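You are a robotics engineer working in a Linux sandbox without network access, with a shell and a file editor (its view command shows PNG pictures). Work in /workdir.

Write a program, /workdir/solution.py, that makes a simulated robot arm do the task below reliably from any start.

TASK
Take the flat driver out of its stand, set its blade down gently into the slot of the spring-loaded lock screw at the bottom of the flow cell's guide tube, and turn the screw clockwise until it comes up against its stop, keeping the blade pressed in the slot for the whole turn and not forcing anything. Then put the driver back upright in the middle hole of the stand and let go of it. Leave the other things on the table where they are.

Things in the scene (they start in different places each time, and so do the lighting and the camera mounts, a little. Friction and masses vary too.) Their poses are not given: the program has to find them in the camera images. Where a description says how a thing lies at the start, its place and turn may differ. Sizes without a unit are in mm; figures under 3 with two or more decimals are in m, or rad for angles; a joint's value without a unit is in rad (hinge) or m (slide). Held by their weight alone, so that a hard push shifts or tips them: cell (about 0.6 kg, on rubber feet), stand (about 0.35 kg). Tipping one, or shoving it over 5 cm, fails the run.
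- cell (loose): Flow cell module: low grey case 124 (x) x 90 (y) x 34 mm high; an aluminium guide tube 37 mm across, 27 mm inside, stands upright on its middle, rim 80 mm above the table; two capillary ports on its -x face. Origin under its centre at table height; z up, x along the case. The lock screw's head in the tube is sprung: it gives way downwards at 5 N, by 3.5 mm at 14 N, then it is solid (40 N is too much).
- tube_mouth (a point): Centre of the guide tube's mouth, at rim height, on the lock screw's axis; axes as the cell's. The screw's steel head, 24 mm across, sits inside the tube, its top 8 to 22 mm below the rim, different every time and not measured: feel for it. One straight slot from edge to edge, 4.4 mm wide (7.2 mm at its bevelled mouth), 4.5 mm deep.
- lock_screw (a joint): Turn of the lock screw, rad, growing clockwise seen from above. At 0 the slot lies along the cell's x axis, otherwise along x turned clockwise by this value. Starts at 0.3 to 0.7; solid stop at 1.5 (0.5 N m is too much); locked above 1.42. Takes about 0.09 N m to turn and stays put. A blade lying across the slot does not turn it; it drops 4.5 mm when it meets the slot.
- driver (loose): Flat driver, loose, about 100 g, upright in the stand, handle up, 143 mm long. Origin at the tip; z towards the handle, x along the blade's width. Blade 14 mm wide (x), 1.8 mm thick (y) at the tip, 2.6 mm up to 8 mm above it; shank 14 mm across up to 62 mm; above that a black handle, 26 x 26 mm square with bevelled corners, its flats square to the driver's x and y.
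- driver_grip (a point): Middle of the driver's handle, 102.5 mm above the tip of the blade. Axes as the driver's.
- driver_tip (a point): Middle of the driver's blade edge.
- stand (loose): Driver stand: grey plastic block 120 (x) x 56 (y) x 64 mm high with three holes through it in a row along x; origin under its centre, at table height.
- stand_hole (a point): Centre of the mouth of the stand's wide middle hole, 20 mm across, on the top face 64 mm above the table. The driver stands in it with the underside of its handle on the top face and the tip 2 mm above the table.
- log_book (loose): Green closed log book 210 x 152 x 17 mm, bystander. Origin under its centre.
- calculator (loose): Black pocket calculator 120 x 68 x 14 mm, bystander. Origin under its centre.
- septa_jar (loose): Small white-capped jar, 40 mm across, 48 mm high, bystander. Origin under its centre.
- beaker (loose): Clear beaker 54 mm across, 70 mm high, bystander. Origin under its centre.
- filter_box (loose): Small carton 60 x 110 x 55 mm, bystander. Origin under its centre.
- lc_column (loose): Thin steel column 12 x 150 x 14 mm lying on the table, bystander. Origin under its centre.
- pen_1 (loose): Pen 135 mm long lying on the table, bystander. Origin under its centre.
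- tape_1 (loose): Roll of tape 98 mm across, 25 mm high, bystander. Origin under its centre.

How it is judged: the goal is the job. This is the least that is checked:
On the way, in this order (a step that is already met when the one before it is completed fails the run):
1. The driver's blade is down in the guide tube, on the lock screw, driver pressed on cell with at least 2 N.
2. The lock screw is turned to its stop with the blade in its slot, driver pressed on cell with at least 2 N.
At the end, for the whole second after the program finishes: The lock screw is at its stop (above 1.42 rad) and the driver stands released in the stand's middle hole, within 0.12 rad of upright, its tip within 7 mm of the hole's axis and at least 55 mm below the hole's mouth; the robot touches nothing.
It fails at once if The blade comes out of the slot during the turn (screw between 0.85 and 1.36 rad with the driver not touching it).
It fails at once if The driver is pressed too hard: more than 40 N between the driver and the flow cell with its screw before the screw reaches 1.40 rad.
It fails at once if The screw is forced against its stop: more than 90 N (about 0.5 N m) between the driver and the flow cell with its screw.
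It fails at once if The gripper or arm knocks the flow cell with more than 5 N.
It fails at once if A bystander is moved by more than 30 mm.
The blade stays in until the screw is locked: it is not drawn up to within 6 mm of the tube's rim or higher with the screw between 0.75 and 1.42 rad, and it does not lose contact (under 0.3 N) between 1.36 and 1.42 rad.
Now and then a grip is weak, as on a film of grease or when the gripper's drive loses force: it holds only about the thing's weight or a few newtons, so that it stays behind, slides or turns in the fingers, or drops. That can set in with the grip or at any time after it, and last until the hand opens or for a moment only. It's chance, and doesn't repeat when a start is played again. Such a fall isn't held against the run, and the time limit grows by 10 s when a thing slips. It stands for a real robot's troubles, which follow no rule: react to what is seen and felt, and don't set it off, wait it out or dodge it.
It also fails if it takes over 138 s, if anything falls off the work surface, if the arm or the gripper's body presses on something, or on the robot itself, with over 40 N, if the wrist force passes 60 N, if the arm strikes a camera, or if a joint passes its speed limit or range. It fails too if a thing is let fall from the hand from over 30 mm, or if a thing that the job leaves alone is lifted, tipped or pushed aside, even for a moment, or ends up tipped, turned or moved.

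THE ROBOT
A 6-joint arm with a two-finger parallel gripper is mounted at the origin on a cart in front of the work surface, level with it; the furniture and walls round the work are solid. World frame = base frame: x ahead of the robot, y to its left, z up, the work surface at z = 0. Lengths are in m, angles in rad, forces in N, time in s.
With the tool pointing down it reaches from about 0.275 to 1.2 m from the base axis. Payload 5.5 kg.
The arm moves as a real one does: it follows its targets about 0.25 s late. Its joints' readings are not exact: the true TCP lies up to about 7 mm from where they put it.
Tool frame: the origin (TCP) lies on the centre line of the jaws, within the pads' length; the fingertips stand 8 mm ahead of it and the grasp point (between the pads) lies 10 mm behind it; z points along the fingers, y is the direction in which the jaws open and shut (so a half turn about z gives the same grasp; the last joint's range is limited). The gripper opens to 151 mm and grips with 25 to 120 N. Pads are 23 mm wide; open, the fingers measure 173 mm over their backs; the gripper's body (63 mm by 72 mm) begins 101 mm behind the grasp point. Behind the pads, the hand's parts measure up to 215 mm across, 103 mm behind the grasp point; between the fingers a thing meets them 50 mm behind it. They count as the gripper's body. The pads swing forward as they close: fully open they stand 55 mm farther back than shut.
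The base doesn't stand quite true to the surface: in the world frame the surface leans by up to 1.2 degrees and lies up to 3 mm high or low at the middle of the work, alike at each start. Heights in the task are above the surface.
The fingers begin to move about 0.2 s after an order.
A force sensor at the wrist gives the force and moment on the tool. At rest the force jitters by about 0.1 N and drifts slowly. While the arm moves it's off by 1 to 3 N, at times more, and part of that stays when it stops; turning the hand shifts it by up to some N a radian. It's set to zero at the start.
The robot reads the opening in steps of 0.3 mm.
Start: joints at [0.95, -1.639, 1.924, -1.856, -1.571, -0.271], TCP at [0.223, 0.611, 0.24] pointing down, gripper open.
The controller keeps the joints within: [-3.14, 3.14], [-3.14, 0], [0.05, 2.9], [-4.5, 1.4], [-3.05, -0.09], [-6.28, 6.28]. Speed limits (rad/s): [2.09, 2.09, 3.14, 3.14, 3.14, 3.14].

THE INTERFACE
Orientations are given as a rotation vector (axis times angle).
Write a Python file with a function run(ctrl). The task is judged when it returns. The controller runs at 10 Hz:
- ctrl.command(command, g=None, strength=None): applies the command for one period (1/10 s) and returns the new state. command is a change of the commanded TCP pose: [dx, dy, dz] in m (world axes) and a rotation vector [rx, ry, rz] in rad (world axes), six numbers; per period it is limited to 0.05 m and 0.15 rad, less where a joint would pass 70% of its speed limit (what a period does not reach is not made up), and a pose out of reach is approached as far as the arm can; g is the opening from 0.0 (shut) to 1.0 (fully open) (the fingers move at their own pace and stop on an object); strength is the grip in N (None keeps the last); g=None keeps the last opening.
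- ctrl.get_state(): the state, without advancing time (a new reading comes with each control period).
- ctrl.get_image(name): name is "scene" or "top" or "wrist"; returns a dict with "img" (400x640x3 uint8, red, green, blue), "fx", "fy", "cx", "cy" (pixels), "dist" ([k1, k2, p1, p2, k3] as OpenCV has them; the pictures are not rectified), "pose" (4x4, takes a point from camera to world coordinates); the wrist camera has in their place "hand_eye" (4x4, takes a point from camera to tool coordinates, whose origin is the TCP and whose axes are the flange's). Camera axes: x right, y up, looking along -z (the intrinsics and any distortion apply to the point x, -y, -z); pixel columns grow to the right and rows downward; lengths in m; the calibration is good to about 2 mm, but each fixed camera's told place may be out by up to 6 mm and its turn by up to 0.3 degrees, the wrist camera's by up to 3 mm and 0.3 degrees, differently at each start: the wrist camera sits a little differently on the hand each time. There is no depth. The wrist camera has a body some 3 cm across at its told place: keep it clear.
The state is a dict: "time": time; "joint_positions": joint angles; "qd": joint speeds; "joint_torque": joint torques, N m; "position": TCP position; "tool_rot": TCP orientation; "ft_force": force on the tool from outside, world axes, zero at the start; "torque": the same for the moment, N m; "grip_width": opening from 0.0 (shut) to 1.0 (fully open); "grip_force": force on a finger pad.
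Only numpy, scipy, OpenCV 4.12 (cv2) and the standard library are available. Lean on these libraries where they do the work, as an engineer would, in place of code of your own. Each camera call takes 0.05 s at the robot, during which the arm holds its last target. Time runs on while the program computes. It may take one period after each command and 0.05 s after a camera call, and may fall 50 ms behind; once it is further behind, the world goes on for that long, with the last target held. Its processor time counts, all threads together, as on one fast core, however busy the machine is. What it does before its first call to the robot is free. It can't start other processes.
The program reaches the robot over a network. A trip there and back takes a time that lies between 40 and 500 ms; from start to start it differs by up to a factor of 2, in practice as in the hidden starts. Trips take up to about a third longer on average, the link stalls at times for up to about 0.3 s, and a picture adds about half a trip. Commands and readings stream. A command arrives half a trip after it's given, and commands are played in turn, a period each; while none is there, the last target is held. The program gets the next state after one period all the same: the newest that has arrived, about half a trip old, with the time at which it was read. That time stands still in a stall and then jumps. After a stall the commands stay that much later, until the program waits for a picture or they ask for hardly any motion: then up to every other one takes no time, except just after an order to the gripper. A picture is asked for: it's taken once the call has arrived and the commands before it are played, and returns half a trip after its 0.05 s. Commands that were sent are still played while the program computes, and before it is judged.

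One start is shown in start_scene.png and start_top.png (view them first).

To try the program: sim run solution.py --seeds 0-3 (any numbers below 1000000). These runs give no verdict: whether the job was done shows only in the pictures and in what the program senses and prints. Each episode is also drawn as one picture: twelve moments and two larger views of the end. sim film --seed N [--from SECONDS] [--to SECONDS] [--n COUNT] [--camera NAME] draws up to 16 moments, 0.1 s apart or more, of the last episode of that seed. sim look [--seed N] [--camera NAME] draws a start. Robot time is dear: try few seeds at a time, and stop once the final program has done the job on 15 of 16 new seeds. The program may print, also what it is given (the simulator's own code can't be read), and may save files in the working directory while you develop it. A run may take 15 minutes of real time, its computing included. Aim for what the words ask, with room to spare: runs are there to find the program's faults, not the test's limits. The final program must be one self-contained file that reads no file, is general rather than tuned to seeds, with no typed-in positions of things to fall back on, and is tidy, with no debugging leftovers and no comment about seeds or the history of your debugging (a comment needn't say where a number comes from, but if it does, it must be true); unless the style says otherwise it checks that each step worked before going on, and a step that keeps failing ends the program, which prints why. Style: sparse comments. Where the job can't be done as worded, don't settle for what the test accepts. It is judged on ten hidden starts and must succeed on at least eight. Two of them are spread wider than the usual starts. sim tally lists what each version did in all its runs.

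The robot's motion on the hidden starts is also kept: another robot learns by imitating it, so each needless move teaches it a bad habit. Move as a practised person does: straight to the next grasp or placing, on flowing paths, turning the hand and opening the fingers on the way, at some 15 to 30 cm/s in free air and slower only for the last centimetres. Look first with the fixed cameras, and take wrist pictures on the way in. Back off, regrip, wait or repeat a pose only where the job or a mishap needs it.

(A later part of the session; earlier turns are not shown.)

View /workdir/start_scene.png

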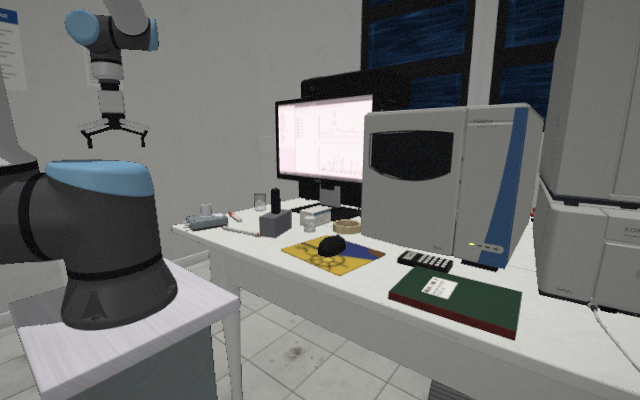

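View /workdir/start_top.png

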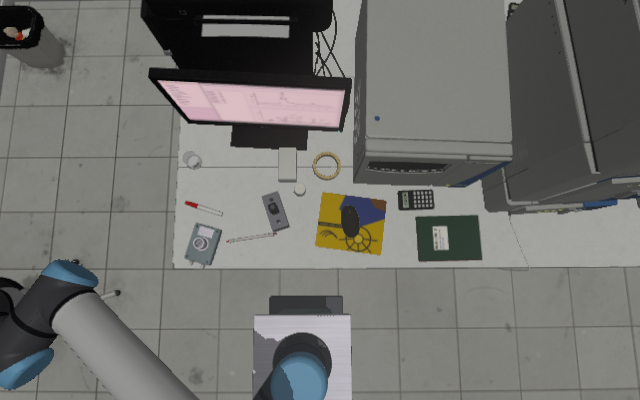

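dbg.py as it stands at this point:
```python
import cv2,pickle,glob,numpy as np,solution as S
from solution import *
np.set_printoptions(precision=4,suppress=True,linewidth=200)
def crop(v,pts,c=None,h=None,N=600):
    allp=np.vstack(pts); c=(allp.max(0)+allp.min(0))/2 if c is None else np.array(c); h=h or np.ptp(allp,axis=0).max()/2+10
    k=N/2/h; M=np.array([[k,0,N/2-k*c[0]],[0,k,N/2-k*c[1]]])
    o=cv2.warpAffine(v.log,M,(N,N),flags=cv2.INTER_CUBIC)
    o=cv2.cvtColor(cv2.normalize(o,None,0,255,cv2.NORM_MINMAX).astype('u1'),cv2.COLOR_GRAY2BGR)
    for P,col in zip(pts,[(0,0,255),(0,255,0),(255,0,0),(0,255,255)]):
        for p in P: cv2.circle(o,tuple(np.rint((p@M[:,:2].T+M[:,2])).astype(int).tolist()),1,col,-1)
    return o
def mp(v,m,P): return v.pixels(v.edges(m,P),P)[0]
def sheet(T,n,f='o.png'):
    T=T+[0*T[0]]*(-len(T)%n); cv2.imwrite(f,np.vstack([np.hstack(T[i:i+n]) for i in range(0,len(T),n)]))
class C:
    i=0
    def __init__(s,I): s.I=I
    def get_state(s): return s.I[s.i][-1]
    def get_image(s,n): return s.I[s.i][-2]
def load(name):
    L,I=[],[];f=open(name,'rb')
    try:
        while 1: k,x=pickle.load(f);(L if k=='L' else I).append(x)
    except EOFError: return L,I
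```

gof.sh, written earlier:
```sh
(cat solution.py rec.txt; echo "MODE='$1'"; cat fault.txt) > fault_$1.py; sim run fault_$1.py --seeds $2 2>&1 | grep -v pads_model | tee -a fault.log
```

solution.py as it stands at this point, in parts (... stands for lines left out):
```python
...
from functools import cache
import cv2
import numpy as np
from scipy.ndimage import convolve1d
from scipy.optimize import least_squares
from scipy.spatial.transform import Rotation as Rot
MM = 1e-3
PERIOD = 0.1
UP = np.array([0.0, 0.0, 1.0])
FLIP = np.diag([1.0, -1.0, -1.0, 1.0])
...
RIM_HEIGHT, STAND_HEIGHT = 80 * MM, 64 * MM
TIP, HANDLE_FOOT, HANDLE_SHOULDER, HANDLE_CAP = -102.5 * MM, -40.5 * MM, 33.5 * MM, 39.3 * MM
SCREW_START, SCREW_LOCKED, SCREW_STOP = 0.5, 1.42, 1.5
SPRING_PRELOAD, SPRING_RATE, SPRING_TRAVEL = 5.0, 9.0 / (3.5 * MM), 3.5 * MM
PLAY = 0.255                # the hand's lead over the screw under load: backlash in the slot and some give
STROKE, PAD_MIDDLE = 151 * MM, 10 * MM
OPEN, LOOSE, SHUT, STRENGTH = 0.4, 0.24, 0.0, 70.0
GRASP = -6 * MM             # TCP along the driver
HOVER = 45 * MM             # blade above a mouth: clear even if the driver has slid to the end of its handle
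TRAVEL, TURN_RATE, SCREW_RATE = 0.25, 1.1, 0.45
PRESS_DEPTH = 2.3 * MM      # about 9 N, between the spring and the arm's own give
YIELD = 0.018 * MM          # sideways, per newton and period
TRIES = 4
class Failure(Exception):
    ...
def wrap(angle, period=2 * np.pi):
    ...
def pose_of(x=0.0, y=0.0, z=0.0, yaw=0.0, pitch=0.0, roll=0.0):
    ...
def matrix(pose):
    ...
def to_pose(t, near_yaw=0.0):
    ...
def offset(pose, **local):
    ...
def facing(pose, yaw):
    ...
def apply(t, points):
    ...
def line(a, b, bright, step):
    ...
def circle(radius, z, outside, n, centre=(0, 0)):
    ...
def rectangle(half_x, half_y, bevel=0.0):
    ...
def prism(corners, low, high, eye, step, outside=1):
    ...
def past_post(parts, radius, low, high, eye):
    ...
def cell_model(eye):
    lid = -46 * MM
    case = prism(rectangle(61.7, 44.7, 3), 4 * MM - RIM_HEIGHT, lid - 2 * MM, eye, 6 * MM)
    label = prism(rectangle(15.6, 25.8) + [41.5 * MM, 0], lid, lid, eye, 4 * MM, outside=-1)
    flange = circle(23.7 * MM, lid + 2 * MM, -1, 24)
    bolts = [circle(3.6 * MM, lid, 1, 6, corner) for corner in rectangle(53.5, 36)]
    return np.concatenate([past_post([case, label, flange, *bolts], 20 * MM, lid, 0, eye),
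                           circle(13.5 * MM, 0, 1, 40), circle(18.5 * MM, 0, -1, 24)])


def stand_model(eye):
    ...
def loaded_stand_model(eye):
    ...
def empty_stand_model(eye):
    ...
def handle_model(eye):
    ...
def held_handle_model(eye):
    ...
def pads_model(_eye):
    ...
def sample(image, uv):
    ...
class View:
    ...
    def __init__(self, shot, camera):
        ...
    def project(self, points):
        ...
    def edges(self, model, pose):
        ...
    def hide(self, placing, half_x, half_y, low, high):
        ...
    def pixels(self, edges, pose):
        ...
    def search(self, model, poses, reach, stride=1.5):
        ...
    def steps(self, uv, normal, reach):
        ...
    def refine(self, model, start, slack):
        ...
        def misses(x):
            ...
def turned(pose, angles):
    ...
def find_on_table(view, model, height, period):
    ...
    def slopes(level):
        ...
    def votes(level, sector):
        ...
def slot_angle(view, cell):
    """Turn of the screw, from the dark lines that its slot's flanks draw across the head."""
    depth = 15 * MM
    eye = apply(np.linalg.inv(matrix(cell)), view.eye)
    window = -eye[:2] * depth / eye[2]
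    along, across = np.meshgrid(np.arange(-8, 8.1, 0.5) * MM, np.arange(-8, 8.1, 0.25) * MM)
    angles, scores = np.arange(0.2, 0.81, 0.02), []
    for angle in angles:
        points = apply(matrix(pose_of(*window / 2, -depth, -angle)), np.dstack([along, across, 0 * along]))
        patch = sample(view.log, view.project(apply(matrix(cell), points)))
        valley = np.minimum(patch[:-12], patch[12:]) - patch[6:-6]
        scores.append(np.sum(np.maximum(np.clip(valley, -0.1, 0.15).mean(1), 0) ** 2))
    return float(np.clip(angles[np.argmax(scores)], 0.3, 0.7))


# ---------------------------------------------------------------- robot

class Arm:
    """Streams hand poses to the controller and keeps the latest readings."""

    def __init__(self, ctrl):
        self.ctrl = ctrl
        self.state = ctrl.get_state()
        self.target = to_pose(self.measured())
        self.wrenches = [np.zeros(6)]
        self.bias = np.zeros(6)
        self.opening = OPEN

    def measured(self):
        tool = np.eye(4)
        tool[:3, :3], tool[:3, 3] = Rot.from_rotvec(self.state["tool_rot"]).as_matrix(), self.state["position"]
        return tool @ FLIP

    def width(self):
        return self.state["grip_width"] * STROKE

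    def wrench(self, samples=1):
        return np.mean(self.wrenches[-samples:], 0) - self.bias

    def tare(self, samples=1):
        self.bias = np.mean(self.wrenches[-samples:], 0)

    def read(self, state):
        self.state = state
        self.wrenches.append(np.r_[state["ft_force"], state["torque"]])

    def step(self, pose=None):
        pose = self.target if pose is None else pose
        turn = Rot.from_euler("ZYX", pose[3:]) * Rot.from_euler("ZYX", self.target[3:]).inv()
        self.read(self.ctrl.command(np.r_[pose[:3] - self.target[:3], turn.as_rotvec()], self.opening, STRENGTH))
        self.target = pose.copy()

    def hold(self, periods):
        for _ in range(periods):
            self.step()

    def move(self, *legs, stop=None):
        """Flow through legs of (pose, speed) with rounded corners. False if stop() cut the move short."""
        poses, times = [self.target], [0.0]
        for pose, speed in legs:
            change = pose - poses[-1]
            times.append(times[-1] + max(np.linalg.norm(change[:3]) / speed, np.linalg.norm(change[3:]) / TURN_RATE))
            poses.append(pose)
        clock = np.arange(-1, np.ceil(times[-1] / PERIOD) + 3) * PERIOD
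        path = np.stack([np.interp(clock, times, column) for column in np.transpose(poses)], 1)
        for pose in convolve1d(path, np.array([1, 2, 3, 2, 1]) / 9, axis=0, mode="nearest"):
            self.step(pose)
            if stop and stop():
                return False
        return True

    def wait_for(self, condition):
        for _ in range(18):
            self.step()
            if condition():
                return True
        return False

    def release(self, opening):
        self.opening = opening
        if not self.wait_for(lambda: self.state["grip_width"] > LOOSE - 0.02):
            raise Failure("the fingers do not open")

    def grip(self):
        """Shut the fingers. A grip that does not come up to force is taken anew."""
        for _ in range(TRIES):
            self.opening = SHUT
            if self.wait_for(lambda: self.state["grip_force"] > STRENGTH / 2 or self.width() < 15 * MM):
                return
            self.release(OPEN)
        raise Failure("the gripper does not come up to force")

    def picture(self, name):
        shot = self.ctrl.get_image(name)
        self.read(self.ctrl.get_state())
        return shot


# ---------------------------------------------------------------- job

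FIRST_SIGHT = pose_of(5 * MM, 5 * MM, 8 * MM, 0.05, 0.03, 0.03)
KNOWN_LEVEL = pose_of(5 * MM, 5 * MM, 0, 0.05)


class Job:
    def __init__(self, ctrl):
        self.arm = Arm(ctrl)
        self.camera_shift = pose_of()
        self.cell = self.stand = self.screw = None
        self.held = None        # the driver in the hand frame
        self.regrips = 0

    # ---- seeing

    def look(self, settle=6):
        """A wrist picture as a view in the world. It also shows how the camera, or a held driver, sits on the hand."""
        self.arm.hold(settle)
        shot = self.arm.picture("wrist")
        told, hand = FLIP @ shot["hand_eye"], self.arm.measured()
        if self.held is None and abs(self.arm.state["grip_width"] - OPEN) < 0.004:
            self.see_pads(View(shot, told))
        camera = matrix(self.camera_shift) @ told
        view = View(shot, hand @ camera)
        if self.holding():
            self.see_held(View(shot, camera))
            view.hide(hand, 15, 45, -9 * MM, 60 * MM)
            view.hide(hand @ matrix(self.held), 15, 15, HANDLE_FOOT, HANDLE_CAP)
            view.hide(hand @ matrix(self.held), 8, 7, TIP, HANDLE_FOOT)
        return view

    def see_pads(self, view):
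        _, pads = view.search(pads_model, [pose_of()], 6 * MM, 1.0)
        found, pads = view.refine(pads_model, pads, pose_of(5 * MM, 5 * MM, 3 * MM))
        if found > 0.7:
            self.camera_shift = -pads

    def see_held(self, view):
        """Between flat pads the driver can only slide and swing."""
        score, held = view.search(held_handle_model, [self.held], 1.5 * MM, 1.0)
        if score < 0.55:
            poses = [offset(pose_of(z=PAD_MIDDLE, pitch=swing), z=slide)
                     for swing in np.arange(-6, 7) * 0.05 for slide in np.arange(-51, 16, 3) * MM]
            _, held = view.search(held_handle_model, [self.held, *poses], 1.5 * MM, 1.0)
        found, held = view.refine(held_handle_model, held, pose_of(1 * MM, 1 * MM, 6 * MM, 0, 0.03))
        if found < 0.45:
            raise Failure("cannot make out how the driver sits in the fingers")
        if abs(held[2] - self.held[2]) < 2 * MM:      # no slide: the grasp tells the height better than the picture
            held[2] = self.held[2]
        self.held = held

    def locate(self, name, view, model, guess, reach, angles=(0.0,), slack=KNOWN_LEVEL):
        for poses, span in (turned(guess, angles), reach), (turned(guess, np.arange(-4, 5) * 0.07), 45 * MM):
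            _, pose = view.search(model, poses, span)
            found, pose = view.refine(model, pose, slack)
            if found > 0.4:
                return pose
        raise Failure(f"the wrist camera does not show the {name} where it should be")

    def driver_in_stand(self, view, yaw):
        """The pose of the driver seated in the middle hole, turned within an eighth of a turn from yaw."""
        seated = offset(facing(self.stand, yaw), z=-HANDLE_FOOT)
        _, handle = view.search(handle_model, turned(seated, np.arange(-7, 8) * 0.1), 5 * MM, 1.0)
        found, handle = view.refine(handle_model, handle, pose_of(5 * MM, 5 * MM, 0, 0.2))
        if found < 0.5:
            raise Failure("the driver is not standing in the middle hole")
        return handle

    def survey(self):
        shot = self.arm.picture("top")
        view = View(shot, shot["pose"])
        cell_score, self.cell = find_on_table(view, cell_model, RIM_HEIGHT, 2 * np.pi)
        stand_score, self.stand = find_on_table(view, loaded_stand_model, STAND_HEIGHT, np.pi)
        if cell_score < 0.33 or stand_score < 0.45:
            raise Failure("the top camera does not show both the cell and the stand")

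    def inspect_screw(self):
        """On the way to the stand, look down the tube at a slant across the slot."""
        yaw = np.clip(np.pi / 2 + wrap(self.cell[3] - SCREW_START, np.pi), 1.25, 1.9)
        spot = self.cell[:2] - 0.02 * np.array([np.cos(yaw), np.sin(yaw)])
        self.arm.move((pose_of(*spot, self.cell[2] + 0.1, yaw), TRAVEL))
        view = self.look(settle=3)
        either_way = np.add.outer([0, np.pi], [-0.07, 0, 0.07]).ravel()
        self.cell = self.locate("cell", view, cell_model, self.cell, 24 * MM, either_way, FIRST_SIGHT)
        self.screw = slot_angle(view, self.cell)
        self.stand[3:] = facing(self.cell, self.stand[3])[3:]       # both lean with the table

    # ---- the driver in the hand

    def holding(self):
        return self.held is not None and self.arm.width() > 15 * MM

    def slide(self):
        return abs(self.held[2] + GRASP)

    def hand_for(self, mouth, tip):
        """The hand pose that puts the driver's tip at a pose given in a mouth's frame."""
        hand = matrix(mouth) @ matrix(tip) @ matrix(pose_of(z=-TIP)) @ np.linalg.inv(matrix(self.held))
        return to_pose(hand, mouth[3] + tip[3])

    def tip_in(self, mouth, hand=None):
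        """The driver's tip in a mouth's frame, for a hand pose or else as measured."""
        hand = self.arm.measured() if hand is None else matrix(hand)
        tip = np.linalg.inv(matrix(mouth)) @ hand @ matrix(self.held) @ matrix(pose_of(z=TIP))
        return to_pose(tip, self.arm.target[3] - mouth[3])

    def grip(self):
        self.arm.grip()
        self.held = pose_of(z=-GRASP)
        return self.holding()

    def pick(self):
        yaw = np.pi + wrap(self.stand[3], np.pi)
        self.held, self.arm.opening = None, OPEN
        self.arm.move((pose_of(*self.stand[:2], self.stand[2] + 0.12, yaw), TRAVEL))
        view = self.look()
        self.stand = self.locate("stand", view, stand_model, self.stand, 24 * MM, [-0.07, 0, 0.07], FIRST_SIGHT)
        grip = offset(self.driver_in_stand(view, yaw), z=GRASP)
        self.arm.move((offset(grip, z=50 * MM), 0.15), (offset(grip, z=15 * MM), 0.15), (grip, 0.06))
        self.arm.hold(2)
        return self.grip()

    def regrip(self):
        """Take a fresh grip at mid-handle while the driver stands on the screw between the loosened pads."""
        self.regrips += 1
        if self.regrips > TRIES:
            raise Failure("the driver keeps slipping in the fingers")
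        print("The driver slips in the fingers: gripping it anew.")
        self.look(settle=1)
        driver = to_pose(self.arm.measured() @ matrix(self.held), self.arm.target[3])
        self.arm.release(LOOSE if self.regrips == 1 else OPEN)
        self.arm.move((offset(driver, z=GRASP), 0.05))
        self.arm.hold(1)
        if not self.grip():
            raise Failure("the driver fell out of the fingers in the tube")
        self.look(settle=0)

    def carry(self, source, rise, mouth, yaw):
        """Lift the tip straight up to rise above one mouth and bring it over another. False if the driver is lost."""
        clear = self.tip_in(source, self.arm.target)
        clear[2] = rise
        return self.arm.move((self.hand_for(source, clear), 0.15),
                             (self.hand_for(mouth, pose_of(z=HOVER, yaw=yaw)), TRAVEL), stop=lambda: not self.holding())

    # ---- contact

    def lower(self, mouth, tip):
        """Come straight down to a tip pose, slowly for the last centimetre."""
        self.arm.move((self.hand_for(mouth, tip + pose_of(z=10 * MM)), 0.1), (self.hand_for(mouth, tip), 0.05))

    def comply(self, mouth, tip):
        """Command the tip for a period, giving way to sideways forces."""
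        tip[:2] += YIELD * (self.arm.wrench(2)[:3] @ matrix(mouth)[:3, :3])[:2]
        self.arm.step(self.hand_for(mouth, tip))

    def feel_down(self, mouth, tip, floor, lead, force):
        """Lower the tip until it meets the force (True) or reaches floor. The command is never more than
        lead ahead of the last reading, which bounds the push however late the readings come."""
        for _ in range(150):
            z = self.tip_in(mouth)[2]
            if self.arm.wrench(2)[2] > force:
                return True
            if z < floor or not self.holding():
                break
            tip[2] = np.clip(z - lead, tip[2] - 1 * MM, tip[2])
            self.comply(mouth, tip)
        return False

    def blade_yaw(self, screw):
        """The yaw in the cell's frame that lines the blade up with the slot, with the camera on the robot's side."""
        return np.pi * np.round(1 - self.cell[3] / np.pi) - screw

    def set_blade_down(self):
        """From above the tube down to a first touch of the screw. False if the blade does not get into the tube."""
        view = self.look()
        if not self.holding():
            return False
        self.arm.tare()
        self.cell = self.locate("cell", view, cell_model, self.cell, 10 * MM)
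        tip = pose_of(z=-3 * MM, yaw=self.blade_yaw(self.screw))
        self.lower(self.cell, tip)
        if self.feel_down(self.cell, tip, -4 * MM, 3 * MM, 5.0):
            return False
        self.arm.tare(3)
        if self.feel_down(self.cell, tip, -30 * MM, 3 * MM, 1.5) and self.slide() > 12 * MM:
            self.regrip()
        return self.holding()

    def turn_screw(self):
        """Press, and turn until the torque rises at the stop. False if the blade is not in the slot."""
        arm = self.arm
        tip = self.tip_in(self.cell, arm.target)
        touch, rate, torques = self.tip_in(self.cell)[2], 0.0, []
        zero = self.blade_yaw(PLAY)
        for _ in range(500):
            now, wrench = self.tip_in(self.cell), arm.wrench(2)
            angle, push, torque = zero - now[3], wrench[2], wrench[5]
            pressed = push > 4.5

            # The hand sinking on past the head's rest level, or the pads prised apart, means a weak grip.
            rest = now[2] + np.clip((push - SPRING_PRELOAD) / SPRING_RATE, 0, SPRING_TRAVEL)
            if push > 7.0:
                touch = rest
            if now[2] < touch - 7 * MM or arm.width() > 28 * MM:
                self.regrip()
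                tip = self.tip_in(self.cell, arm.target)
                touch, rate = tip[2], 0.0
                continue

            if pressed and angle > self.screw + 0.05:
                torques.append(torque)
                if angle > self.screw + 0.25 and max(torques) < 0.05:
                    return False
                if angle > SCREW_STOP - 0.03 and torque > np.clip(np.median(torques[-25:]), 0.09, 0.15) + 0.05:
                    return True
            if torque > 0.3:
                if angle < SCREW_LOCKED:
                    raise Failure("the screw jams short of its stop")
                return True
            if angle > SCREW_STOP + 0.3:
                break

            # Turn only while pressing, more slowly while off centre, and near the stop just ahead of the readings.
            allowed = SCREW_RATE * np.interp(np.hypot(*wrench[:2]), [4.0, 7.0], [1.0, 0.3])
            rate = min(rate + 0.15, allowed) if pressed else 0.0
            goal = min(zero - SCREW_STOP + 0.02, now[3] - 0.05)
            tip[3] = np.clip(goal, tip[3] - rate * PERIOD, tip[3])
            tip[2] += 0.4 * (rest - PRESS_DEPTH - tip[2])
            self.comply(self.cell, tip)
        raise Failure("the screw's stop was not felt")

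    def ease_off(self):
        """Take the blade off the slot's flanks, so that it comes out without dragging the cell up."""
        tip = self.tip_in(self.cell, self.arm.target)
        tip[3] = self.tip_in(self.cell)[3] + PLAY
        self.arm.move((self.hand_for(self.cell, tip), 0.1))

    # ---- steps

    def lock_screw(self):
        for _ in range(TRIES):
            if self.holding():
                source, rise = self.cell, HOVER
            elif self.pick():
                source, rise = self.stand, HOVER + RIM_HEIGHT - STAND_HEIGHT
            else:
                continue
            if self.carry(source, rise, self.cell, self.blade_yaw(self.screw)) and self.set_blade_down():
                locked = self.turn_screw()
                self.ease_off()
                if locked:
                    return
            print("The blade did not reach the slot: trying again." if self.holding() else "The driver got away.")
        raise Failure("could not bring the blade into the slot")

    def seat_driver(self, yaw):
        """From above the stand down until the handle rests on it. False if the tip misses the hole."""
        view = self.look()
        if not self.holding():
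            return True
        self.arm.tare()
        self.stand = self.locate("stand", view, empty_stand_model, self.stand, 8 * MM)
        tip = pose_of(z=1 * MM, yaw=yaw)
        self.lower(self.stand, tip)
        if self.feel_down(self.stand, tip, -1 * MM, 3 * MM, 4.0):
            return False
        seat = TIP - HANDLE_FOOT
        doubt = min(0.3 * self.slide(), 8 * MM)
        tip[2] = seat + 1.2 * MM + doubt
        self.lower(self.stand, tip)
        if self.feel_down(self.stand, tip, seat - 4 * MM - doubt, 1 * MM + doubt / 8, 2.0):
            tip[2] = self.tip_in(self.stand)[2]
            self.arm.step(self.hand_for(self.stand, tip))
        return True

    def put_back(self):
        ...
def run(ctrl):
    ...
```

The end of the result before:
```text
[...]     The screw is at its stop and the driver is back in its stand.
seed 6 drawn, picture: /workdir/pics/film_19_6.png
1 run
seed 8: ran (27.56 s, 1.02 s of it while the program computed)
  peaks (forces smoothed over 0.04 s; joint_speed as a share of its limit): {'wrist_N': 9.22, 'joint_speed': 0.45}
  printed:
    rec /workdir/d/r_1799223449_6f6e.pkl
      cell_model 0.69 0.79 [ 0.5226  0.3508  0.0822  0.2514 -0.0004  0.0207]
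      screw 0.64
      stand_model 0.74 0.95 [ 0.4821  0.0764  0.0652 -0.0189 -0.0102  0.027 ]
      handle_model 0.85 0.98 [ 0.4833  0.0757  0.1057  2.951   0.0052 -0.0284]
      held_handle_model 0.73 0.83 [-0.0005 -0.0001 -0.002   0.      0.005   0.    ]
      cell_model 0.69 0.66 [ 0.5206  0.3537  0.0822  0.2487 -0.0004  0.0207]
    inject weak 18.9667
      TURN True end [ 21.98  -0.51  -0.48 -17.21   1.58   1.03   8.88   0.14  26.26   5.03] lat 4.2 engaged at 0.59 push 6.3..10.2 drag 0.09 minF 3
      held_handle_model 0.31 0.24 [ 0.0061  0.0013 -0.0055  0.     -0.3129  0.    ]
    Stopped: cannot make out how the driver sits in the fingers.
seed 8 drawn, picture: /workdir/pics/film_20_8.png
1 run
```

```bash
cd /workdir; python3 - <<'E'
from dbg import *
L,I=load('d/r_1799223449_6f6e.pkl')
for s,cc,g in L:
    if 7.5<s['time']<13: print('%.2f'%s['time'],s['position'],s['ft_force'].round(1),'%.1f %.1f'%(s['grip_width']*151,s['grip_force']))
E
```

```text
7.61 [0.4814 0.0742 0.1691] [0.9 1.7 0.6] 60.3 0.0
7.71 [0.4821 0.0744 0.1583] [-0.2  1.6  0.1] 60.3 0.0
7.78 [0.4826 0.0745 0.1492] [1.3 1.6 1. ] 60.3 0.0
7.88 [0.483  0.0748 0.1378] [ 1.   0.7 -0. ] 60.3 0.0
8.00 [0.4833 0.0751 0.1238] [0.7 0.9 0.3] 60.3 0.0
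8.10 [0.4833 0.0754 0.1149] [-0.2  1.   0.3] 60.3 0.0
8.18 [0.4833 0.0755 0.1099] [-0.1 -0.2 -0.1] 60.3 0.0
8.22 [0.4833 0.0756 0.1073] [ 0.1 -0.2 -0.4] 60.3 0.0
8.38 [0.4833 0.0758 0.1025] [ 0.7  0.5 -0.5] 60.3 0.0
8.50 [0.4834 0.0758 0.1008] [ 0.5  0.8 -0.2] 60.3 0.0
8.61 [0.4834 0.0758 0.1002] [0.7 0.5 0.3] 60.3 0.0
8.70 [0.4834 0.0758 0.0999] [0.7 0.5 0.1] 60.3 0.0
8.81 [0.4834 0.0758 0.0998] [0.8 0.7 0.1] 48.6 0.0
8.91 [0.4834 0.0759 0.0997] [0.8 0.5 0. ] 32.7 0.0
9.01 [0.4838 0.0757 0.1001] [0.5 0.4 5.2] 24.0 69.3
9.11 [0.4839 0.0757 0.1001] [0.4 0.4 6.1] 24.0 69.3
9.16 [0.4838 0.0757 0.1001] [ 1.1 -0.4  4.4] 24.0 69.8
9.31 [0.4835 0.0758 0.0998] [0.9 0.4 0.5] 25.7 8.7
9.40 [0.4835 0.0758 0.0998] [1.2 0.3 0.3] 25.7 8.4
9.52 [0.4833 0.0758 0.1002] [ 0.3  0.9 -1.3] 25.7 8.2
9.58 [0.4833 0.0758 0.1013] [ 0.7  0.8 -1. ] 25.7 8.2
9.67 [0.4832 0.0757 0.1042] [ 0.5 -0.1 -1.2] 25.7 8.2
9.81 [0.4831 0.0755 0.1143] [ 1.2  0.  -1. ] 23.7 73.4
9.89 [0.4832 0.0752 0.1232] [ 1.1 -0.5 -1.8] 23.7 73.4
10.02 [0.4832 0.0747 0.139 ] [ 0.7  0.3 -1. ] 23.7 73.4
10.06 [0.4832 0.0746 0.1444] [ 0.9  0.8 -2. ] 23.7 73.4
10.16 [0.4832 0.0742 0.1579] [ 0.2  0.6 -1.6] 23.7 73.4
10.28 [0.4831 0.074  0.1754] [1.4 1.3 0.8] 23.7 73.4
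10.35 [0.4831 0.0746 0.1847] [ 1.5  0.3 -1.5] 23.7 73.4
10.52 [0.4842 0.0822 0.2045] [ 0.2 -0.3 -0.8] 23.7 73.4
10.59 [0.4854 0.0901 0.2109] [ 0.7 -0.5 -0.5] 23.7 73.4
10.72 [0.4885 0.1097 0.2176] [ 0.9 -0.9 -0.8] 23.7 73.4
10.75 [0.4895 0.1161 0.2188] [ 1.4 -0.5 -1.1] 23.7 73.4
10.84 [0.4925 0.1352 0.2209] [-0.9 -0.4 -1.2] 23.7 73.4
10.98 [0.4976 0.1677 0.2225] [-0.6  0.9 -1.2] 23.7 73.4
11.02 [0.4988 0.1756 0.2227] [ 1.4  1.  -1.8] 23.7 73.4
11.02 [0.4988 0.1756 0.2227] [ 1.4  1.  -1.8] 23.7 73.4
11.31 [0.5095 0.2466 0.2236] [0.4 2.1 0.4] 23.7 73.5
11.39 [0.5118 0.2637 0.2237] [ 0.9  1.2 -1.8] 23.7 73.5
11.49 [0.5137 0.2789 0.2236] [ 1.2 -0.5 -1.4] 23.7 73.5
11.62 [0.5166 0.2994 0.2237] [ 1.4  1.2 -1.2] 23.7 73.5
11.71 [0.5188 0.3143 0.2238] [ 0.2  0.7 -1.3] 23.7 73.5
11.81 [0.5207 0.3278 0.2237] [1.  0.4 0.2] 23.7 73.5
11.91 [0.5219 0.3371 0.2237] [ 0.8  0.3 -1.2] 23.7 73.5
12.01 [0.5225 0.3425 0.2236] [ 0.7  1.  -1.3] 23.7 73.5
12.97 [0.5231 0.3479 0.2236] [ 0.8  0.2 -1. ] 23.7 73.5
```

```bash
cd /workdir; python3 - <<'E'
s=open('solution.py').read()
def rep(a,b):
    global s
    assert a in s,a
    s=s.replace(a,b)
rep('''    def wrench(self''','''    def firm(self):
        return self.state["grip_force"] > STRENGTH / 2

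    def wrench(self''')
rep('self.state["grip_force"] > STRENGTH / 2 or self.width()','self.firm() or self.width()')
rep("or arm.width() > 28 * MM:","or not arm.firm():")
rep("            # The hand sinking on past the head's rest level, or the pads prised apart, means a weak grip.\n","            # If the hand sinks on past the sprung head's rest level, the driver is sliding up in the fingers.\n")
rep('''        self.arm.move((self.hand_for(self.cell, tip), 0.1))
''','''        self.arm.move((self.hand_for(self.cell, tip), 0.1))
        while not self.arm.firm():
            self.regrip()
''')
rep("min(0.3 * self.slide(), 8 * MM)","min(0.3 * self.slide() + (3 * MM if self.regrips else 0), 8 * MM)")
rep('''        self.look(settle=1)
''','''        self.look(settle=1)
        if not self.holding():
            raise Failure("the driver fell out of the fingers in the tube")
''')
rep('''        if not self.grip():
            raise Failure("the driver fell out of the fingers in the tube")''','''        if not self.grip():
            raise Failure("the fingers did not get hold of the driver again")''')
rep("The driver slips in the fingers: gripping it anew.","The grip has given way: taking it anew.")
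open('solution.py','w').write(s)
E
bash gof.sh B 8,9
```

```text
seed 8: ran (41.08 s, 0.55 s of it while the program computed)
  peaks (forces smoothed over 0.04 s; joint_speed as a share of its limit): {'wrist_N': 15.79, 'joint_speed': 0.45}
  printed:
    rec /workdir/d/r_1799223570_5d82.pkl
      cell_model 0.68 0.78 [ 0.523   0.3504  0.0821  0.2514 -0.0007  0.0214]
      screw 0.64
      stand_model 0.74 0.95 [ 0.4825  0.0764  0.0651 -0.0188 -0.0071  0.0234]
      handle_model 0.85 0.97 [ 0.4836  0.0757  0.1056  2.9483  0.0051 -0.0239]
      held_handle_model 0.72 0.84 [-0.0001 -0.0002  0.0069  0.      0.0045  0.    ]
      cell_model 0.69 0.69 [ 0.5208  0.3537  0.0821  0.2437 -0.0007  0.0214]
    inject weak 19.1
    The grip has given way: taking it anew.
      held_handle_model 0.67 0.81 [-0.0011 -0.0005  0.0061  0.     -0.0013  0.    ]
      held_handle_model 0.59 0.64 [ 0.0015 -0.0006  0.0065  0.      0.0203  0.    ]
      TURN True end [ 26.6   -0.38  -1.49 -17.91   1.71   1.1    9.01   0.15  25.7   70.98] lat 3.9 engaged at 0.56 push 5.5..10.3 drag 0.09 minF 3
      held_handle_model 0.69 0.66 [ 0.0015 -0.0003  0.0069  0.      0.0179  0.    ]
      empty_stand_model 0.74 0.91 [ 0.4836  0.0766  0.0651 -0.0238 -0.0071  0.0234]
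      seat True [ 0.6  0.  -1. ]
      handle_model 0.86 0.95 [ 0.4839  0.0766  0.1056  1.878  -0.0198 -0.0142]
    The screw is at its stop and the driver is back in its stand.
seed 9: ran (41.17 s, 0.98 s of it while the program computed)
  peaks (forces smoothed over 0.04 s; joint_speed as a share of its limit): {'wrist_N': 14.83, 'joint_speed': 0.46}
  printed:
    rec /workdir/d/r_1799223570_66ac.pkl
      cell_model 0.52 0.69 [ 0.5157  0.3683  0.084   5.8888 -0.0021  0.0307]
      screw 0.38
      stand_model 0.61 0.89 [ 0.4991  0.1142  0.0682  0.086  -0.0068  0.0221]
      handle_model 0.73 0.85 [ 0.5001  0.1136  0.1087  3.3844  0.0109 -0.0204]
      held_handle_model 0.55 0.83 [-0.0009 -0.      0.0062  0.     -0.0022  0.    ]
      cell_model 0.61 0.57 [ 0.5141  0.3708  0.084   5.8875 -0.0021  0.0307]
    inject weak 17.5333
    The grip has given way: taking it anew.
      held_handle_model 0.56 0.71 [-0.0016 -0.0001  0.0063  0.     -0.0105  0.    ]
      held_handle_model 0.53 0.55 [-0.0008 -0.0002  0.006   0.      0.0035  0.    ]
      TURN True end [26.35  0.02 -0.9  -9.45  1.74  0.49  8.89  0.16 25.98 70.92] lat 4.0 engaged at 0.31 push 5.0..9.8 drag 0.11 minF 25
      held_handle_model 0.58 0.66 [-0.0008 -0.0004  0.0054  0.     -0.0082  0.    ]
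      empty_stand_model 0.72 0.92 [ 0.5017  0.1158  0.0682  0.0847 -0.0068  0.0221]
      seat True [ 0.2 -0.  -1. ]
      handle_model 0.73 0.93 [ 0.5018  0.1158  0.1087  1.2372 -0.0231  0.0013]
    The screw is at its stop and the driver is back in its stand.
seed 8 drawn, picture: /workdir/pics/film_22_8.png
seed 9 drawn, picture: /workdir/pics/film_22_9.png
2 run
```

```bash
cd /workdir; python3 - <<'E'
from dbg import *
L,I=load('d/r_1799223570_66ac.pkl');print([s['time'] for n,im,s in I])
for k,(s,cc,g) in enumerate(L):
    if 13.5<s['time']<23.5 and k%2==0: print('%.2f'%s['time'],s['position']*1e3,'%.2f'%to_pose(np.pad(Rot.from_rotvec(s['tool_rot']).as_matrix(),(0,1))@FLIP)[3],g,s['ft_force'].round(1),'%.2f %.1f %.1f'%(s['torque'][2],s['grip_width']*151,s['grip_force']))
sheet([crop(View(im,im['hand_eye']),[np.zeros((1,2))],(345,185),90) for n,im,s in I[3:6]],3)
E
```

View /workdir/o.png

```text
[0.3833, 3.3917, 6.875, 12.5583, 18.8, 21.1167, 30.05, 39.6333]
13.53 [513.3818 365.4808 215.8968] 2.37 0.0 [-0.   0.6 -0.9] -0.01 24.0 69.9
13.74 [512.6921 367.0655 200.1494] 2.37 0.0 [ 0.4  0.6 -1.9] -0.00 24.0 69.9
13.93 [512.194  368.1115 187.8749] 2.37 0.0 [-0.3 -0.6 -2. ] -0.00 24.0 69.9
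14.08 [512.033  368.5327 181.5251] 2.37 0.0 [-0.5  0.5 -1.1] 0.00 24.0 69.9
14.32 [511.998  368.7683 178.1368] 2.37 0.0 [ 0.2  0.2 -1.7] 0.00 24.0 69.9
14.54 [512.0011 368.8098 177.5346] 2.37 0.0 [ 0.3 -0.1 -1.8] 0.00 24.0 69.9
14.73 [512.0303 368.8377 177.1734] 2.37 0.0 [ 0.1 -0.1 -1.4] 0.00 24.0 69.9
14.93 [512.0114 368.8768 175.8429] 2.37 0.0 [ 0.2  0.  -1.4] -0.00 24.0 69.9
15.09 [512.019  368.9113 174.9537] 2.37 0.0 [-0.1  0.4 -1.6] -0.00 24.0 69.9
15.33 [512.2358 368.9608 174.3923] 2.37 0.0 [-1.2 -0.6  3.5] 0.00 24.0 70.4
15.53 [512.3798 369.0173 173.5249] 2.37 0.0 [-1.7 -1.   5.5] 0.02 24.0 70.7
15.72 [512.4423 369.0675 172.7928] 2.37 0.0 [-2.  -1.5  7.2] 0.02 24.0 71.0
15.91 [512.4615 369.0929 172.4136] 2.36 0.0 [-2.2 -1.6  8. ] 0.03 24.0 71.1
16.08 [512.4934 369.1181 172.3807] 2.34 0.0 [-2.7 -1.1  8.2] 0.04 24.0 71.1
16.30 [512.4275 369.073  172.295 ] 2.27 0.0 [-3.2 -1.7  8.3] 0.04 24.0 71.1
16.51 [512.3685 369.0715 172.2899] 2.18 0.0 [-3.4 -2.3  8.3] 0.09 24.0 71.2
16.73 [512.4135 369.1203 172.3338] 2.08 0.0 [-3.  -1.8  8. ] 0.11 24.0 71.2
16.93 [512.44   369.1669 172.3771] 2.00 0.0 [-2.3 -1.8  7.5] 0.11 24.0 71.2
17.09 [512.4685 369.18   172.4012] 1.92 0.0 [-1.7 -1.8  7.5] 0.11 24.0 71.1
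17.33 [512.54   369.1571 172.4579] 1.82 0.0 [-1.  -1.3  7.1] 0.11 24.0 71.1
17.53 [512.6073 369.1502 172.4968] 1.73 0.0 [-0.5 -1.4  8. ] 0.10 24.0 71.1
17.72 [512.6769 369.1324 172.4665] 1.65 0.0 [-0.  -0.9  8.1] 0.10 24.0 71.1
17.91 [512.7406 369.1028 172.44  ] 1.57 0.0 [-0.4 -0.7  7.7] 0.09 24.0 71.0
18.11 [512.8118 369.0734 172.5448] 1.48 0.0 [-0.2 -1.2  6.6] 0.09 25.4 25.1
18.91 [512.8467 368.9241 172.3787] 1.20 0.24 [0.6 0.2 4.8] 0.09 26.3 3.0
19.08 [512.8573 368.9091 172.3888] 1.20 0.24 [ 0.5 -0.3  4.9] 0.09 26.3 2.9
19.31 [512.6677 368.8946 172.239 ] 1.20 0.24 [ 0.1 -0.3  0.2] 0.01 30.2 0.0
19.48 [512.3134 368.7786 171.8015] 1.20 0.24 [ 0.  -0.1 -0.2] 0.01 36.3 0.0
19.70 [512.3183 368.7608 171.7819] 1.20 0.24 [-0.  -0.2 -0.3] 0.00 36.3 0.0
19.91 [512.3006 368.708  171.7954] 1.20 0.24 [-0.  -0.2 -0.3] 0.00 36.3 0.0
20.12 [512.3527 368.2904 171.9766] 1.20 0.0 [ 0.   0.  -0.5] 0.01 36.3 0.0
20.29 [512.3843 367.7931 172.1896] 1.21 0.0 [-0.2 -0.  -0.4] -0.01 36.3 0.0
20.51 [512.4091 367.512  172.2917] 1.21 0.0 [-0.2 -0.3 -0.2] -0.00 35.8 0.1
21.41 [512.6346 367.5425 172.6641] 1.21 0.0 [-0.9 -0.1  3.7] 0.02 26.0 69.7
21.60 [512.6487 367.5458 172.6725] 1.21 0.0 [-1.  -0.2  3.6] 0.02 26.0 69.7
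21.72 [512.6077 367.5621 172.605 ] 1.21 0.0 [-0.9 -0.2  3.9] 0.02 26.0 69.7
21.99 [512.7804 367.6361 171.8584] 1.17 0.0 [-1.2 -0.2  6. ] 0.02 26.0 69.9
22.21 [512.7737 367.733  171.3316] 1.09 0.0 [-2.3 -0.   7.3] 0.07 26.0 70.2
22.41 [512.7821 367.783  171.1077] 1.03 0.0 [-2.   0.5  7.4] 0.12 26.0 70.5
22.52 [512.7904 367.7987 171.0331] 1.02 0.0 [-1.5  0.4  7.4] 0.12 26.0 70.6
22.79 [512.7489 367.811  170.9303] 1.01 0.0 [-1.7 -0.1  7.8] 0.13 26.0 70.6
23.01 [512.7185 367.8225 170.8909] 0.99 0.0 [-1.6 -0.   7.8] 0.11 26.0 70.6
23.21 [512.716  367.8552 170.9211] 0.97 0.0 [-1.7 -0.3  7.6] 0.11 26.0 70.6
23.40 [512.6494 367.839  170.8601] 0.96 0.0 [-1.4  0.1  7.7] 0.10 26.0 70.6
```

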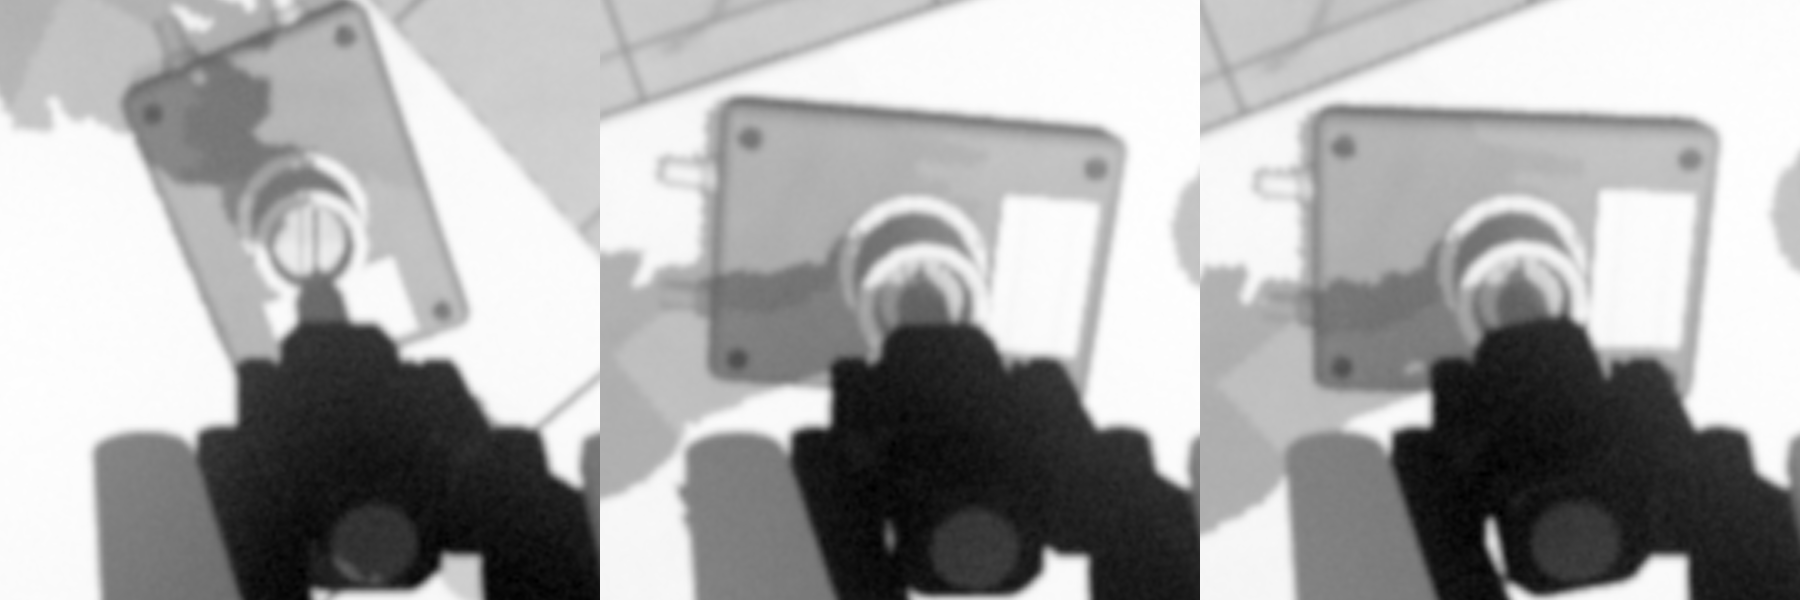

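```bash
cd /workdir; cat > t11.py <<'E'
from dbg import *
import re,sys
txt=open('all.log').read()+open('fault.log').read()
D=[]
for blk in re.split(r'\nseed (?=\d+: )',txt):
    m=re.search(r'rec (\S+)',blk);e=re.search(r'TURN True end \[(.*?)\]',blk);c=re.search(r'  cell_model \S+ \S+ \[(.*?)\]',blk)
    if not(m and e and c):continue
    L,I=load(m[1]);k=C(I);j=Job(k);k.i=1;v=j.look(0);cell=np.array(c[1].split(),float)
    i=next(i for i,x in enumerate(I) if x[2]['grip_width']<.2);k.i=i;j.held=pose_of(z=.006);v2=j.look(0)
    D.append((blk[:3],v,v2,cell,float(e[1].split()[3])))
def parts(eye,p):
    lid=-46*MM
    return [prism(rectangle(62-p[0],45-p[0],3),4*MM-.08,lid-2*MM,eye,6*MM),prism(rectangle(p[1],p[2])+[p[3]*MM,0],lid,lid,eye,4*MM,-1),circle(p[4]*MM,lid+2*MM,-1,24),
      np.concatenate([circle(3.6*MM,lid,1,6,c) for c in rectangle(p[5],p[6])]),circle(13.5*MM,0,1,40),circle(18.5*MM,0,-1,24)]
for p in ([.3,15.6,25.8,41.5,23.7,53.5,36],[0,15.6,25.8,41.5,23.7,53.5,36],[.3,15,25,41,23.5,53,36],[.5,15.4,25.4,41,23.4,53,35.6]):
    def model(eye):
        P=parts(eye,p);return np.concatenate([past_post(P[:4],20*MM,-.046,0,eye),*P[4:]])
    R=[];Z=[]
    for n,v,v2,cell,e in D:
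        q,c=v.refine(model,cell,FIRST_SIGHT);q2,c2=v2.refine(model,v2.search(model,[c],.008)[1],pose_of(.005,.005,.008,.05))
        Z.append([q,q2,(c[2]-cell[2])*1e3,(c2[2]-cell[2])*1e3,e,c[2]*1e3]);r=[]
        eye=apply(np.linalg.inv(matrix(c)),v.eye);P=parts(eye,p)
        lab=P[1];b=P[3];bc=np.repeat(rectangle(p[5],p[6]),6,0);dn=(b[:,2]-b[:,0])[:,:2]/MM
        def res(E):
            uv,nn=v.pixels(E,c);f,w=v.steps(uv,nn,1.5);return np.where(w>.3,((f-uv)*nn).sum(1),np.nan)
        x=res(lab);d=(lab[:,2]-lab[:,0])/MM
        rb=res(b)
        R.append([np.nanmedian(res(P[0])),*[np.nanmedian(x[m]) for m in (d[:,0]>.5,d[:,0]<-.5,abs(d[:,1])>.5)],np.nanmedian(res(P[2])),2*np.nanmean(rb*dn[:,0]*np.sign(bc[:,0])),2*np.nanmean(rb*dn[:,1]*np.sign(bc[:,1])),np.nanmedian(res(P[4])),np.nanmedian(res(P[5]))])
    print(p,np.mean(Z,0).round(2),'\n   case labin labout labside flange boltx bolty bore rim',np.nanmean(R,0).round(2))
for d,z in zip(D,Z):print(d[0],np.round(z,2))
E
python3 t11.py 2>&1 | grep -v Warn
```

```text
  R.append([np.nanmedian(res(P[0])),*[np.nanmedian(x[m]) for m in (d[:,0]>.5,d[:,0]<-.5,abs(d[:,1])>.5)],np.nanmedian(res(P[2])),2*np.nanmean(rb*dn[:,0]*np.sign(bc[:,0])),2*np.nanmean(rb*dn[:,1]*np.sign(bc[:,1])),np.nanmedian(res(P[4])),np.nanmedian(res(P[5]))])
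[0.3, 15.6, 25.8, 41.5, 23.7, 53.5, 36] [  0.74   0.71  -0.01   2.54 -19.13  82.91] 
   case labin labout labside flange boltx bolty bore rim [ 0.12  0.26  0.35  0.33  0.71 -0.35 -0.34  0.16  0.35]
[0, 15.6, 25.8, 41.5, 23.7, 53.5, 36] [  0.78   0.75  -1.71   1.11 -19.13  81.21] 
   case labin labout labside flange boltx bolty bore rim [ 0.09  0.24  0.48  0.26  0.71 -0.31 -0.25  0.23  0.24]
[0.3, 15, 25, 41, 23.5, 53, 36] [  0.8    0.77   0.89   4.09 -19.13  83.8 ] 
   case labin labout labside flange boltx bolty bore rim [ 0.08 -0.16  0.01 -0.22  0.7  -0.22 -0.48  0.12  0.38]
[0.5, 15.4, 25.4, 41, 23.4, 53, 35.6] [  0.8    0.75   1.62   4.54 -19.13  84.54] 
   case labin labout labside flange boltx bolty bore rim [ 0.16  0.21  0.36  0.14  0.64 -0.3  -0.21  0.11  0.45]
20: [  0.82   0.77   1.09   4.4  -21.31  82.89]
25: [  0.83   0.77   1.98   3.78 -21.24  83.38]
30: [  0.78   0.76   1.17   5.19 -23.14  83.37]
44: [  0.82   0.74   1.41   3.9  -20.28  83.61]
70: [  0.85   0.78   1.87   5.44 -15.94  84.97]
95: [  0.71   0.68   1.85   1.86 -14.67  88.45]
5:  [  0.8    0.81   1.31   4.1  -19.02  84.01]
7:  [  0.78   0.76   1.59   3.69 -25.04  83.59]
6:  [  0.77   0.7    1.39   3.84 -24.33  86.09]
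8:  [  0.82   0.78   2.17   5.37 -17.21  84.37]
8:  [  0.81   0.8    1.87   4.96 -17.91  83.97]
9:  [ 0.78  0.71  1.75  7.93 -9.45 85.75]
```

```bash
cd /workdir; python3 - <<'E'
s=open('solution.py').read()
def rep(a,b):
    global s
    assert a in s,a
    s=s.replace(a,b)
rep("rectangle(61.7, 44.7, 3)","rectangle(61.8, 44.8, 3)")
rep("rectangle(15.6, 25.8) + [41.5 * MM, 0]","rectangle(15.1, 25.3) + [41 * MM, 0]")
rep("circle(23.7","circle(23");rep("rectangle(53.5, 36)","rectangle(53, 35.7)")
rep('''FIRST_SIGHT = pose_of(5 * MM, 5 * MM, 8 * MM, 0.05, 0.03, 0.03)
''','''# How far a fit may depart from what was known before.
FIRST_SIGHT = pose_of(5 * MM, 5 * MM, 8 * MM, 0.05, 0.03, 0.03)
SECOND_SIGHT = pose_of(5 * MM, 5 * MM, 0.7 * MM, 0.05)
''')
rep("model, guess, reach, angles=(0.0,), slack=KNOWN_LEVEL)","model, guess, slack, reach, angles=(0.0,))")
rep("self.cell, 24 * MM, either_way, FIRST_SIGHT)","self.cell, FIRST_SIGHT, 24 * MM, either_way)")
rep("self.stand, 24 * MM, [-0.07, 0, 0.07], FIRST_SIGHT)","self.stand, FIRST_SIGHT, 24 * MM, [-0.07, 0, 0.07])")
rep("cell_model, self.cell, 10 * MM)","cell_model, self.cell, SECOND_SIGHT, 10 * MM)")
rep("empty_stand_model, self.stand, 8 * MM)","empty_stand_model, self.stand, KNOWN_LEVEL, 8 * MM)")
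rep("-30 * MM, 3 * MM","-31 * MM, 3 * MM")
rep("SCREW_STOP + 0.3","SCREW_STOP + 0.5")
a=s.index("    def ease_off");b=s.index("    # ---- steps")
s=s[:a]+'''    def ease_off(self):
        """Turn the blade back off the slot's flanks, so that it neither drags the cell up nor springs round."""
        tip = self.tip_in(self.cell, self.arm.target)
        tip[3] = min(self.tip_in(self.cell)[3] + PLAY, self.blade_yaw(self.screw))
        self.arm.move((self.hand_for(self.cell, tip), 0.1))

'''+s[b:]
rep('''                self.ease_off()
                if locked:''','''                self.ease_off()
                while not self.arm.firm():
                    self.regrip()
                if locked:''')
rep('''                self.regrip()
                tip = self.tip_in''','''                self.ease_off()
                self.regrip()
                tip = self.tip_in''')
open('solution.py','w').write(s)
E
sed -i 's/def l(self,name,view,model,guess,reach,\*a)/def l(self,name,view,model,guess,reach,*a)/' fault.txt; bash gof.sh B 9,10
```

```text
seed 9: ran (41.83 s, 0.84 s of it while the program computed)
  peaks (forces smoothed over 0.04 s; joint_speed as a share of its limit): {'wrist_N': 15.97, 'joint_speed': 0.45}
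  printed:
    rec /workdir/d/r_1799223759_10c2.pkl
      cell_model 0.54 0.80 [ 0.5157  0.3686  0.0849  5.8884 -0.0011  0.027 ]
      screw 0.36
      stand_model 0.62 0.90 [ 0.4988  0.1142  0.0683  0.0852 -0.009   0.0197]
      handle_model 0.74 0.83 [ 0.4998  0.1135  0.1088  3.381   0.0108 -0.0187]
      held_handle_model 0.58 0.79 [-0.0009 -0.0001  0.0061  0.     -0.0005  0.    ]
      cell_model 0.62 0.77 [ 0.5132  0.3705  0.0852  5.8894 -0.0011  0.027 ]
    inject weak 17.65
    The grip has given way: taking it anew.
      held_handle_model 0.54 0.59 [-0.0001  0.0004  0.0102  0.     -0.0051  0.    ]
      held_handle_model 0.56 0.71 [-0.0014 -0.0007 -0.0015  0.     -0.0019  0.    ]
      TURN True end [ 25.36   0.65   0.78 -14.38   1.47   0.32   9.23   0.19  24.86  69.2 ] lat 1.9 engaged at 0.39 push 3.8..9.6 drag 0.08 minF 3
      held_handle_model 0.59 0.72 [-0.0013 -0.0005 -0.0012  0.     -0.0021  0.    ]
      empty_stand_model 0.72 0.94 [ 0.5012  0.1162  0.0683  0.085  -0.009   0.0197]
      seat True [ 0.4 -0.4 -4.8]
      handle_model 0.71 0.90 [ 0.5017  0.1169  0.1088  1.1406 -0.0216  0.0011]
    The screw is at its stop and the driver is back in its stand.
seed 10: ran (54.46 s, 0.45 s of it while the program computed)
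  peaks (forces smoothed over 0.04 s; joint_speed as a share of its limit): {'wrist_N': 17.28, 'joint_speed': 0.43}
  printed:
    rec /workdir/d/r_1799223760_e61d.pkl
      cell_model 0.58 0.88 [0.5256 0.3585 0.085  5.9635 0.0089 0.0184]
      screw 0.34
      stand_model 0.69 0.86 [ 0.4976  0.0954  0.0651  0.1936 -0.0084  0.0177]
      handle_model 0.84 0.96 [ 0.4986  0.095   0.1056  3.2878  0.008  -0.0179]
      held_handle_model 0.73 0.81 [-0.0004 -0.0005  0.0069  0.      0.0075  0.    ]
      cell_model 0.65 0.86 [0.5231 0.3603 0.0852 5.9643 0.0089 0.0184]
    The grip has given way: taking it anew.
      held_handle_model 0.70 0.71 [-0.0011 -0.0006  0.0074  0.      0.0026  0.    ]
      held_handle_model 0.72 0.81 [ 0.0011 -0.0007  0.0073  0.      0.0099  0.    ]
    inject weak 27.4333
    The grip has given way: taking it anew.
      held_handle_model 0.64 0.62 [-0.0001 -0.0008  0.0071  0.     -0.0062  0.    ]
      held_handle_model 0.73 0.69 [ 0.0012 -0.0009  0.0077  0.      0.0085  0.    ]
      TURN True end [ 35.62   0.92   1.68 -26.56   1.43   2.62   9.65   0.3   25.7   69.23] lat 2.9 engaged at 0.32 push 5.2..9.8 drag 0.11 minF 3
      held_handle_model 0.70 0.57 [ 0.0008 -0.0011  0.0066  0.      0.0098  0.    ]
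      empty_stand_model 0.72 0.91 [ 0.4979  0.0966  0.0651  0.1921 -0.0084  0.0177]
      seat True [ 0.2 -0.6 -3.9]
      handle_model 0.87 0.98 [ 0.4976  0.0966  0.1056  1.1964 -0.0194  0.0026]
    The screw is at its stop and the driver is back in its stand.
seed 9 drawn, picture: /workdir/pics/film_24_9.png
seed 10 drawn, picture: /workdir/pics/film_24_10.png
2 run
```

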